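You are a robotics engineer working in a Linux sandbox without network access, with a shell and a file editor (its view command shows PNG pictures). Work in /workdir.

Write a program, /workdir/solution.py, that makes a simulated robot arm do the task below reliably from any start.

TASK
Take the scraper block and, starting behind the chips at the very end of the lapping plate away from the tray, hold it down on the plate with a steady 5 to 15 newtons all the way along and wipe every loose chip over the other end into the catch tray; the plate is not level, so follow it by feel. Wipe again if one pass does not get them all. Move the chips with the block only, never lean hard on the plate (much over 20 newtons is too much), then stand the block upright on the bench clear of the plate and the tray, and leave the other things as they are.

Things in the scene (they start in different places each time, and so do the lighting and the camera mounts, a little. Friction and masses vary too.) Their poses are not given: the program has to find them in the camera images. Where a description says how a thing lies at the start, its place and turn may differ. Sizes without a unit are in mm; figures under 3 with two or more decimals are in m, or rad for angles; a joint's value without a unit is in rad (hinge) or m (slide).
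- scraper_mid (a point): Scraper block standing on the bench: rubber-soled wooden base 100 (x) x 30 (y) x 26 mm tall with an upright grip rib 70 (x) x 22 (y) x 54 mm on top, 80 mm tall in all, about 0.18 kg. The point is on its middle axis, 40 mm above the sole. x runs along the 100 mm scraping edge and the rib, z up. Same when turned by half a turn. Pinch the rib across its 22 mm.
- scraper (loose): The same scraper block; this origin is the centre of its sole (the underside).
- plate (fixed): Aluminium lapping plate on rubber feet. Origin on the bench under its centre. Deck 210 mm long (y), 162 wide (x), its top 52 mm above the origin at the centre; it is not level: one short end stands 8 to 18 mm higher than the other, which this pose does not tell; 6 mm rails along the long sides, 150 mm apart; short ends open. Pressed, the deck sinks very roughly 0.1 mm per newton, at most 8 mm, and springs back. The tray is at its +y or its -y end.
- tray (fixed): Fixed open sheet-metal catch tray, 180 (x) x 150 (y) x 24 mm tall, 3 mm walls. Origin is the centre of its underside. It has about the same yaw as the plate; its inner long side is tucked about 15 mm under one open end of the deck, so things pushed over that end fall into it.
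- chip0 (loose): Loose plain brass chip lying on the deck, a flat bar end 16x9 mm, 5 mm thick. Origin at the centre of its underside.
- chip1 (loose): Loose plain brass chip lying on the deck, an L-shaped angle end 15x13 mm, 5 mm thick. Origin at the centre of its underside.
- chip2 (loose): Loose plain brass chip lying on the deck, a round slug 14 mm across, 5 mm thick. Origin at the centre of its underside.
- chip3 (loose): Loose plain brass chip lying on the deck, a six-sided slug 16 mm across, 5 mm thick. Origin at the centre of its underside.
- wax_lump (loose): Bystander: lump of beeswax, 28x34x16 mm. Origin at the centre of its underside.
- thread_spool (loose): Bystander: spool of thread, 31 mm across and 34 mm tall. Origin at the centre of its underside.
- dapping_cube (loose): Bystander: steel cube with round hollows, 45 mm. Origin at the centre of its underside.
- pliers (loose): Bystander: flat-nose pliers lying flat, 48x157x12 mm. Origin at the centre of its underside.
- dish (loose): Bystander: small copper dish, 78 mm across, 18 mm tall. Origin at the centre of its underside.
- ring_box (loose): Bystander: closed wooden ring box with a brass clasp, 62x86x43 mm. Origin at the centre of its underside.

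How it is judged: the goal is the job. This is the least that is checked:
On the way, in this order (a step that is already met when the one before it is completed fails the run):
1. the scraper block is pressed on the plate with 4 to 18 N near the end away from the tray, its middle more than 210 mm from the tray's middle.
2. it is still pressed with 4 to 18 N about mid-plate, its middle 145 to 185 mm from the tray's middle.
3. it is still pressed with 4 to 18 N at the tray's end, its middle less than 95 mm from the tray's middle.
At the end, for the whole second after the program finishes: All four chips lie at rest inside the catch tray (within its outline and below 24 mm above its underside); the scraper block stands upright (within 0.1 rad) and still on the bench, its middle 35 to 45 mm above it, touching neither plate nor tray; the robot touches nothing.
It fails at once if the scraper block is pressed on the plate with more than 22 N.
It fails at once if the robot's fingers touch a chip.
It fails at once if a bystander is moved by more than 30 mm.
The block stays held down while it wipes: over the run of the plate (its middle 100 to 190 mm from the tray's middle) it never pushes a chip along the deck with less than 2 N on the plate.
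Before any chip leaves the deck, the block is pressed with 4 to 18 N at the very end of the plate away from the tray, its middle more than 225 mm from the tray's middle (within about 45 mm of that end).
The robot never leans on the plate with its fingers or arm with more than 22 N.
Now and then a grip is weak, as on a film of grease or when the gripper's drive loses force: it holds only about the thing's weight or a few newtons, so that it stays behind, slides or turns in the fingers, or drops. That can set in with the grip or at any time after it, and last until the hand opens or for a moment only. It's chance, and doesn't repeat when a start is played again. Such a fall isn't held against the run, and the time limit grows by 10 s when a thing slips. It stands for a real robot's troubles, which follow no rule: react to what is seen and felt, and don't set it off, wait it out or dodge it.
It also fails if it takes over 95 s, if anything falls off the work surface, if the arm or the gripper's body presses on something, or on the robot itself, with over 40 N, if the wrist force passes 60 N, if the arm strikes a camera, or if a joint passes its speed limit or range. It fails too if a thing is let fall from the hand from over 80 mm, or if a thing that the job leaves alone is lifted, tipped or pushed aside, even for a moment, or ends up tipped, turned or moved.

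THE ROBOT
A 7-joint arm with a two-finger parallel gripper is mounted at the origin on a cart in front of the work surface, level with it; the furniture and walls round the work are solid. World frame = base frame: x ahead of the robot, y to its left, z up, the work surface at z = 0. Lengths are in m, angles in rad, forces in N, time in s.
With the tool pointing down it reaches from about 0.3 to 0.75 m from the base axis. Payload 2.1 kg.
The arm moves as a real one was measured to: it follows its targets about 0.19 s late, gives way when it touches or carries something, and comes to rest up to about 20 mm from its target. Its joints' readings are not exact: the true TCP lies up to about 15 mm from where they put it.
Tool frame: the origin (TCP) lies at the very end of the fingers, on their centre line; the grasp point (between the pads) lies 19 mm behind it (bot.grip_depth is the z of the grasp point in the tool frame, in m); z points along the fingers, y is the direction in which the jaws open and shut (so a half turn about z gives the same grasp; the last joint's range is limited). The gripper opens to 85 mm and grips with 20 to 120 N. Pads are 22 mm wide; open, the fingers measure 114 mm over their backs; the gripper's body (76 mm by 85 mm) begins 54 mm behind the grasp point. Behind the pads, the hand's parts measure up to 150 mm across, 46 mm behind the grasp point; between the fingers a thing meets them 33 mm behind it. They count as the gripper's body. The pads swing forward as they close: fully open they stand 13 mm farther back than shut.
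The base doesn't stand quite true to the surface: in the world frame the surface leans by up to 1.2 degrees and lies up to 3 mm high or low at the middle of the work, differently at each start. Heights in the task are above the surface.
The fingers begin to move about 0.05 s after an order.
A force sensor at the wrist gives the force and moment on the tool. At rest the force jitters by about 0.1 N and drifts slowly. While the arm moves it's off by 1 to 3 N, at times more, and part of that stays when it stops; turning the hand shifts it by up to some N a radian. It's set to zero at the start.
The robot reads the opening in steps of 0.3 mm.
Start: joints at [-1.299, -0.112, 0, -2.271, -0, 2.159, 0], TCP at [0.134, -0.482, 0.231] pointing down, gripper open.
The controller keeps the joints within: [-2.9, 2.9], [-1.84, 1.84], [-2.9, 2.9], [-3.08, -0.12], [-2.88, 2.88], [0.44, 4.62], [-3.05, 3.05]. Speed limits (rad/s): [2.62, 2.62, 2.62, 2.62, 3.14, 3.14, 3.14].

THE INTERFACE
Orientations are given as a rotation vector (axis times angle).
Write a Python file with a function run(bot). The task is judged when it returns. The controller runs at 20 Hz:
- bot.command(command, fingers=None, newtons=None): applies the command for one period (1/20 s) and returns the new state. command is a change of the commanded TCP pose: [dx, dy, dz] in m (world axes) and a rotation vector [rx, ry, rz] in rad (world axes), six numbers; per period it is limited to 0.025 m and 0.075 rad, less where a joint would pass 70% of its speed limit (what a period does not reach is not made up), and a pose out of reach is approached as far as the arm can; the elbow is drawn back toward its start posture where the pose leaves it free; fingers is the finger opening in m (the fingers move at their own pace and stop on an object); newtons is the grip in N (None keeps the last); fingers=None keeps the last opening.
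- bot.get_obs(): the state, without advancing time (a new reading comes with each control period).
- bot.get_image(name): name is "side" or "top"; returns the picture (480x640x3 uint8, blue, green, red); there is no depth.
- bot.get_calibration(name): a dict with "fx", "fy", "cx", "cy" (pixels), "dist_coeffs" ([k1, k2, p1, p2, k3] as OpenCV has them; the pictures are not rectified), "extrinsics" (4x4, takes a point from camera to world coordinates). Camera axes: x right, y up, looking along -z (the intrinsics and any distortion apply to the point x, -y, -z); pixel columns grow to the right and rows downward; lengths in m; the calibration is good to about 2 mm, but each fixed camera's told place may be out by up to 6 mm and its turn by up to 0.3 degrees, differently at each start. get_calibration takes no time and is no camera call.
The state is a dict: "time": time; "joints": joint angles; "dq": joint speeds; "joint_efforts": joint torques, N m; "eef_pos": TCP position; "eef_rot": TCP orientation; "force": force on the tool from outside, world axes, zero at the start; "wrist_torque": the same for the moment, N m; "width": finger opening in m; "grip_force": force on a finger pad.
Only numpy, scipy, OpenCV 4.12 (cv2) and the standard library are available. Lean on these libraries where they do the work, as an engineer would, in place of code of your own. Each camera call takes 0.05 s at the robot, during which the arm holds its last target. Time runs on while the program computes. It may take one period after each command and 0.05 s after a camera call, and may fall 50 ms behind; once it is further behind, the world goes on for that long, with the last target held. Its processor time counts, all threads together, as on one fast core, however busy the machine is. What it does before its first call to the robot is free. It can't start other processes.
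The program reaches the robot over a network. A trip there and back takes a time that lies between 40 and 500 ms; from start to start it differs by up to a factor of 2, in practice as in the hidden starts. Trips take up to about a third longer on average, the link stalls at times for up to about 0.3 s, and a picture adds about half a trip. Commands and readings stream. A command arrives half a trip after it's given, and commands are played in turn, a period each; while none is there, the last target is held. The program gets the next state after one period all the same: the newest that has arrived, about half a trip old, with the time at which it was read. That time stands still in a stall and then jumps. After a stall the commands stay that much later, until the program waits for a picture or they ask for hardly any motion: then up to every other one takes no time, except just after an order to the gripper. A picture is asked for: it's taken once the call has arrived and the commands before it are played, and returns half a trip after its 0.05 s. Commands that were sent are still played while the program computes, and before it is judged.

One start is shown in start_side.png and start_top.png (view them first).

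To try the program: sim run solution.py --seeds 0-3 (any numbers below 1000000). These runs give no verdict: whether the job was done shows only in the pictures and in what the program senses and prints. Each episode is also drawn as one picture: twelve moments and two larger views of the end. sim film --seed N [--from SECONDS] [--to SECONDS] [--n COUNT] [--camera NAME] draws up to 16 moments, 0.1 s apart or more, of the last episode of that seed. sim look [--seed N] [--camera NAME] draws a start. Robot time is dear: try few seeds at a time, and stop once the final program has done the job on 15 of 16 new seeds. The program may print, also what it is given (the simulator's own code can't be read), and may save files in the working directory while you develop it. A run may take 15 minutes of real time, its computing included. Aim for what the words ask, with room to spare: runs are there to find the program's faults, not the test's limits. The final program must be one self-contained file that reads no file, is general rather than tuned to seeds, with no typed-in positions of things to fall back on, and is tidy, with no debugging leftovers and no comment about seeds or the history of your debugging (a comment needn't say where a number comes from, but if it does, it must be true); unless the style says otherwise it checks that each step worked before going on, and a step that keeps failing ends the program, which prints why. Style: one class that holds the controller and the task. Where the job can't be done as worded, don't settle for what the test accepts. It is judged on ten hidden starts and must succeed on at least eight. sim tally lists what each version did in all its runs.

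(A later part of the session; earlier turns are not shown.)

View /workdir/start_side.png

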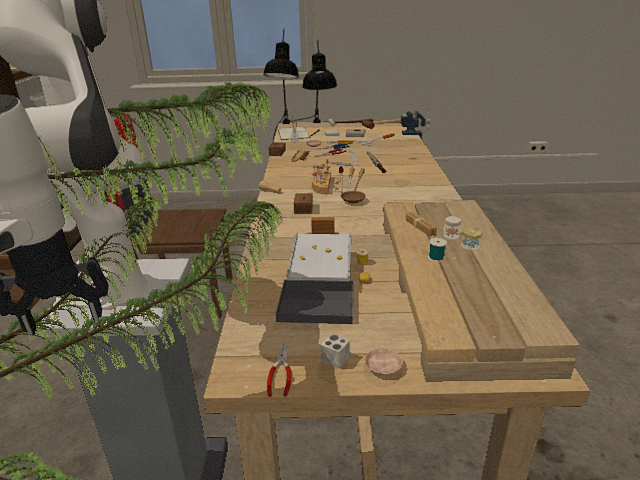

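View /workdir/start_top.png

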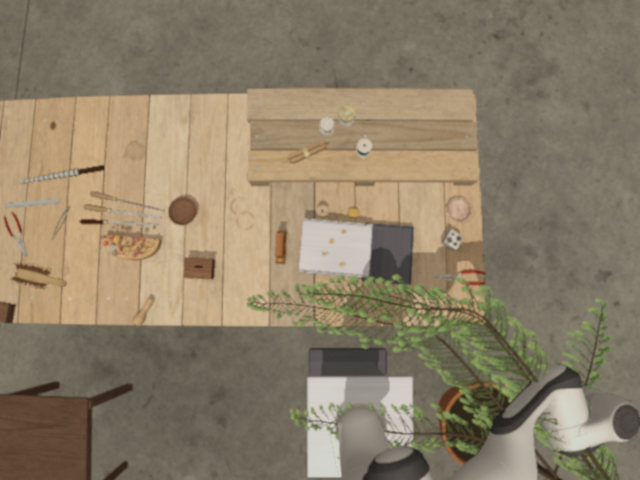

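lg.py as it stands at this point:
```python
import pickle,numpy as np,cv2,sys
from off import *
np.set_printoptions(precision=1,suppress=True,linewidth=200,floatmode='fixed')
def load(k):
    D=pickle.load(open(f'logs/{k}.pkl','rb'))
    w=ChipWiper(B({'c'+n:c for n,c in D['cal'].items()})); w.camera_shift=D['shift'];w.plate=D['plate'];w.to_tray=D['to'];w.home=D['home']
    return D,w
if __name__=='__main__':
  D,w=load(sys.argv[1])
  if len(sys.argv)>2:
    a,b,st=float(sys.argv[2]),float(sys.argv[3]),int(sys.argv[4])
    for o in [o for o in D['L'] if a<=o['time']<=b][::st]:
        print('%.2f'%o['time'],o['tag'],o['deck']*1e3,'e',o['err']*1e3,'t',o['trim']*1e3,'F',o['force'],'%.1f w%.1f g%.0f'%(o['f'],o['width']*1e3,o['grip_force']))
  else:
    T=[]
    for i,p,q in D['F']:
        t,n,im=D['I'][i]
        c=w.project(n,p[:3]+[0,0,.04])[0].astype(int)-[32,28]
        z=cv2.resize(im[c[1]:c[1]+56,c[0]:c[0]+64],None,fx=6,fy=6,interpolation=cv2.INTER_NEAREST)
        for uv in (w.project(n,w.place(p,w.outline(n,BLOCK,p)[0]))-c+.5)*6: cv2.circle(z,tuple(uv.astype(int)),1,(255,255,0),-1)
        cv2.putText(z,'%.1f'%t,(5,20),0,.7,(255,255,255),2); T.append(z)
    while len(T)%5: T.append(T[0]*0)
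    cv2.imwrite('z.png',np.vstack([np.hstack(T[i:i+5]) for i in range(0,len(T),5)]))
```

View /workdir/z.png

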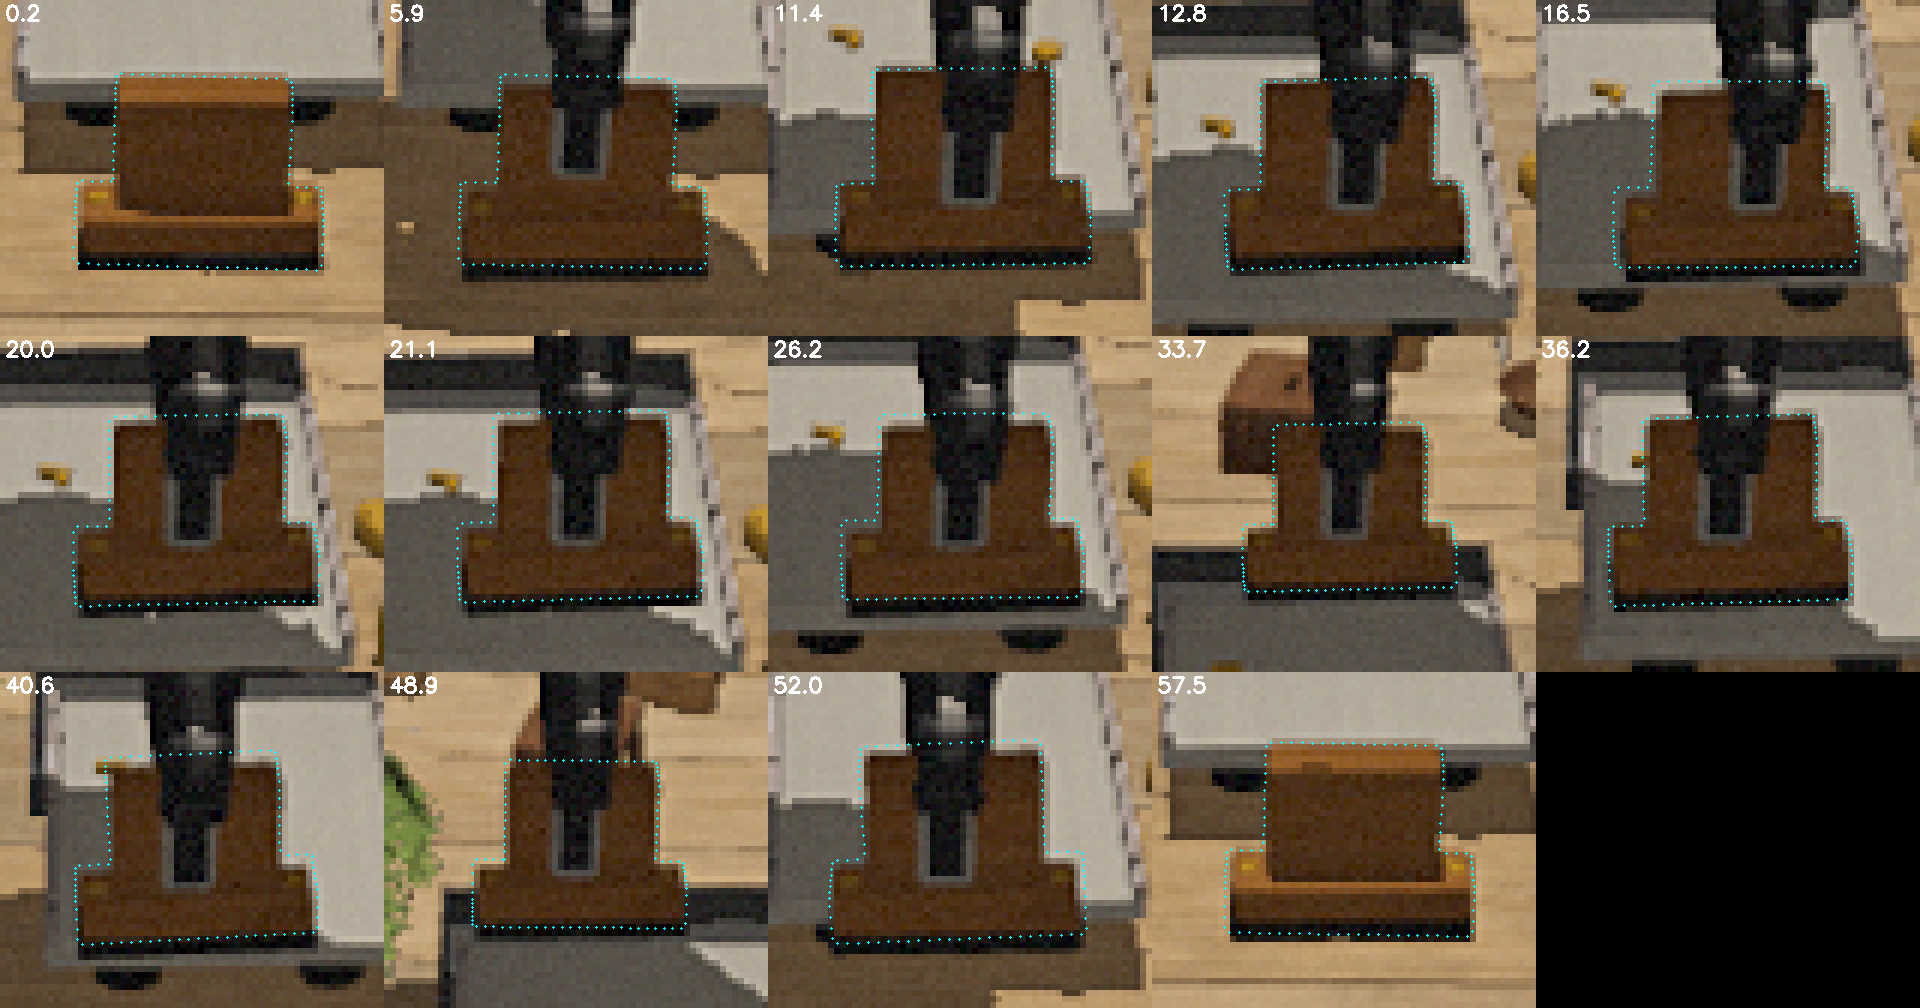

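```bash
cd /workdir; cat > v.py <<'E'
from lg import *
R=[]
for k,idx in (('330991',(0,4,8,10)),('341040',(1,4,5,7))):
  D,w=load(k)
  for j in idx:
    i,p,q=D['F'][j]; t,n,im=D['I'][i]; f=im.astype(np.float32)
    c=w.project(n,p[:3]+[0,0,.04])[0].astype(int)-[32,28]
    g=lambda a:cv2.cvtColor(np.clip(a*255,0,255).astype(np.uint8),cv2.COLOR_GRAY2BGR)
    b,gr,r=f.transpose(2,0,1)
    L=[im,g(w.woodness(n,f)),g((r-gr)/(r+gr+20)*3),g((np.log(b+15)-2.7)/2.4),g((r-gr)/60)]
    R.append(np.hstack([cv2.resize(a[c[1]:c[1]+56,c[0]:c[0]+64],None,fx=5,fy=4,interpolation=cv2.INTER_NEAREST) for a in L]))
    if j==4:
        print(im[c[1]+5:c[1]+52,c[0]+22].T)
cv2.imwrite('z.png',np.vstack(R))
E
python3 v.py
```

View /workdir/z.png

```text
[[163 155 155 159 160 160 157 157 163 143  67  15   9   8  20  10  13  13  20  30  17  17  24  24  17  16  24  25  30  15  28  21  29  32  19  16  16  32  13  17  16  26  69  48  43  48  48]
 [177 171 172 171 173 171 171 169 178 161  79  25  33  38  42  44  42  42  38  48  46  43  55  47  39  47  49  44  52  45  52  44  49  53  39  52  44  54  40  22  22  27  84  68  66  73  69]
 [188 182 181 182 183 183 181 181 186 170  97  56  63  64  69  68  74  73  74  80  75  80  84  76  72  76  80  74  77  70  74  67  75  81  80  76  75  82  65  30  15  30  91  87  90  89  93]]
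[[ 55  63  60  48  34  31  30  35  29  25  49  61  56  43  22  28  27  31  21  42  12  27  24  28  25  30  33  24  28  39  26  31  30  29  34  17  16  10  69  88  93  94  89  86  85  88  79]
 [ 89  93  94  74  52  48  49  50  45  35 113 125 128 105  71  66  65  61  61  71  56  63  54  63  61  62  61  62  59  61  67  73  70  68  74  59  28  12  76 102 102 103  97  95  97  99  87]
 [133 132 138 107  83  75  68  76  65  59 178 185 189 162 115 103 101 100 101 108  98  97  91  95  96  95  96 100  98  91 102 114 112 108 113  88  38  10  76 105 108 107 103 102 101 106  92]]
```

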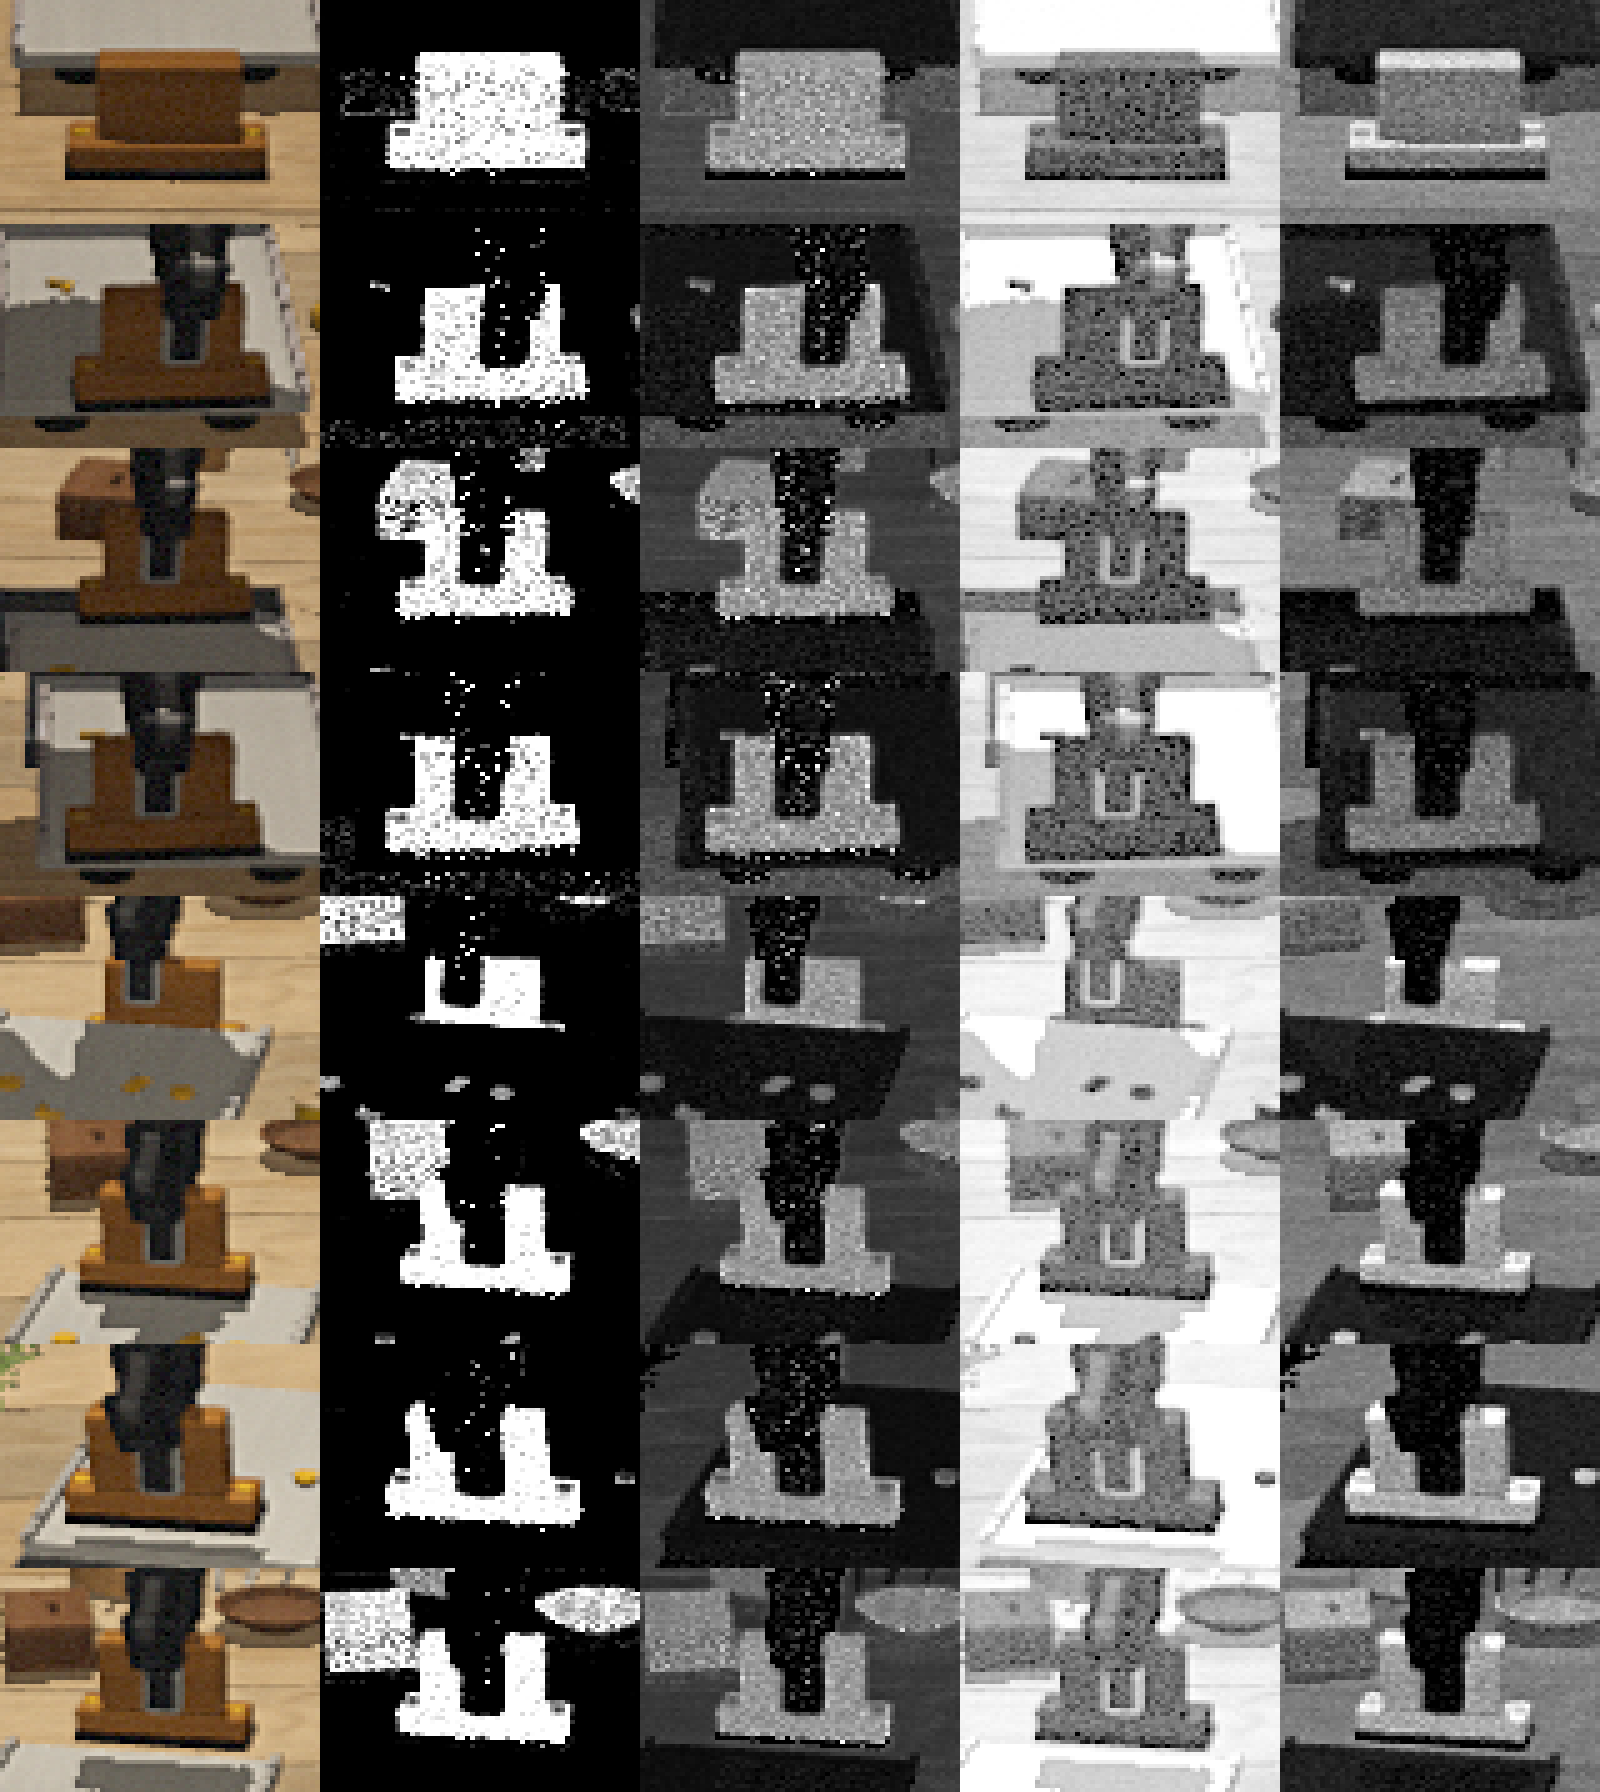

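```bash
cd /workdir; cat > v.py <<'E'
from lg import *
def dark(w,n,f):
    b=np.log(f[...,0]+15); lv=w.bench_level(n,b)
    return np.clip((lv-b)/1.0,0,1)
def mk(z0,top,sh): return [box((-.05+sh,.05-sh),(-.015+sh,.015-sh),(z0,.026)),box((-.035+sh,.035-sh),(-.011+sh,.011-sh),(.026,top))]
data=[]
for k in ('330991','341040'):
  D,w=load(k)
  for i,p,q in D['F'][1:-1]:
    t,n,im=D['I'][i]; f=im.astype(np.float32); data.append((w,p,w.woodness(n,f),dark(w,n,f),t,D))
sp=[.01,FIXED,.015,FIXED,FIXED,.1]
for sh in (0,.001):
  for z0 in (.004,.006,.008,.010):
    print('wood',sh,z0,'%.3f'%np.mean([w.fit([('side',mk(z0,.08,sh),wo)],p,sp,w.clear_of_plate,(1.5,.8))[1] for w,p,wo,da,t,D in data]))
  for top in (.076,.078,.08,.082):
    print('dark',sh,top,'%.3f'%np.mean([w.fit([('side',mk(0,top,sh),da)],p,sp,w.clear_of_plate,(1.5,.8))[1] for w,p,wo,da,t,D in data]))
for w,p,wo,da,t,D in data:
    o=min(D['L'],key=lambda o:abs(o['time']-t+.1))
    a=w.fit([('side',mk(0,.08,0),da)],p,sp,w.clear_of_plate); b=w.fit([('side',mk(.008,.08,0),wo)],p,sp,w.clear_of_plate)
    print('%.1f'%t,(a[0]-p)[[0,2]]*1e3,(b[0]-p)[[0,2]]*1e3,np.array([a[0][5],b[0][5],p[5],o['hand'][5]])*1e3,'%.2f %.2f'%(a[1],b[1]))
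E
OMP_NUM_THREADS=1 python3 v.py
```

```text
wood 0 0.004 0.505
wood 0 0.006 0.550
wood 0 0.008 0.590
wood 0 0.01 0.616
dark 0 0.076 0.545
dark 0 0.078 0.541
dark 0 0.08 0.524
dark 0 0.082 0.504
wood 0.001 0.004 0.572
wood 0.001 0.006 0.614
wood 0.001 0.008 0.644
wood 0.001 0.01 0.661
dark 0.001 0.076 0.579
dark 0.001 0.078 0.582
dark 0.001 0.08 0.570
dark 0.001 0.082 0.552
5.9 [ 0.7 -3.0] [ 0.7 -2.1] [-11.0 -10.2  -0.4   1.4] 0.41 0.57
11.4 [0.2 1.1] [0.5 1.8] [-41.2 -46.7 -39.2   1.3] 0.51 0.57
12.8 [-0.2  2.7] [0.2 0.9] [-47.1 -36.6 -33.6   0.2] 0.60 0.60
16.5 [ 2.9 -0.5] [ 4.4 -2.7] [-44.2 -58.9  -0.0  -7.0] 0.48 0.56
20.0 [ 0.3 -0.3] [ 0.5 -1.1] [-34.0 -36.3 -26.3  -9.0] 0.58 0.57
21.1 [ 0.2 -1.2] [-0.2 -2.1] [-32.9 -22.9 -28.8  -1.5] 0.57 0.57
26.2 [ 0.5 -6.1] [ 0.5 -5.1] [-21.4 -22.1 -11.2  -2.5] 0.65 0.58
33.7 [-0.3 -1.2] [ 0.1 -1.7] [-23.6 -34.1 -33.8   7.4] 0.50 0.60
36.2 [-0.2  1.3] [0.0 0.1] [-35.7 -34.7 -34.1  11.2] 0.60 0.58
40.6 [-1.5 -5.5] [-1.4 -5.2] [-27.1 -29.0 -59.8  -3.9] 0.63 0.58
48.9 [ 1.0 -0.8] [ 0.5 -1.3] [-15.9  -9.6  -1.9  14.3] 0.53 0.61
52.0 [-1.7 -3.8] [-0.3 -2.7] [-58.3 -78.1 -85.9 -11.7] 0.51 0.56
7.2 [-0.3 -0.6] [ 2.0 -0.9] [  7.6 -35.3  -0.3   0.5] 0.51 0.68
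12.5 [-0.1 -0.3] [ 0.2 -1.3] [-4.0 -5.4 -5.0  0.2] 0.46 0.57
14.2 [-0.0 -0.2] [ 0.3 -1.3] [-30.3 -31.4 -28.8   2.5] 0.50 0.56
19.2 [ 1.3 -5.3] [ 0.4 -1.6] [-33.4 -17.9 -12.4  -2.4] 0.45 0.62
26.8 [-1.2  0.6] [-0.4 -1.8] [-20.5 -29.9 -36.6  -4.7] 0.56 0.61
28.9 [ 0.5 -0.3] [-0.1 -1.5] [-20.9  -3.1  -7.1   2.9] 0.50 0.58
30.0 [-0.7  0.0] [-0.3 -1.2] [ -1.4 -12.3 -13.8   1.4] 0.53 0.62
34.1 [ 0.1 -5.7] [ 0.1 -1.8] [-18.4 -25.7 -21.9  -1.6] 0.54 0.65
42.0 [-2.0  1.3] [-0.8 -1.5] [-14.2 -20.8 -18.6   0.1] 0.52 0.59
44.1 [ 0.1 -0.1] [ 0.0 -1.2] [-33.0 -25.8 -26.0   3.7] 0.53 0.61
45.5 [-0.2 -0.2] [ 0.0 -1.2] [24.7 19.8 20.7  9.2] 0.46 0.56
```

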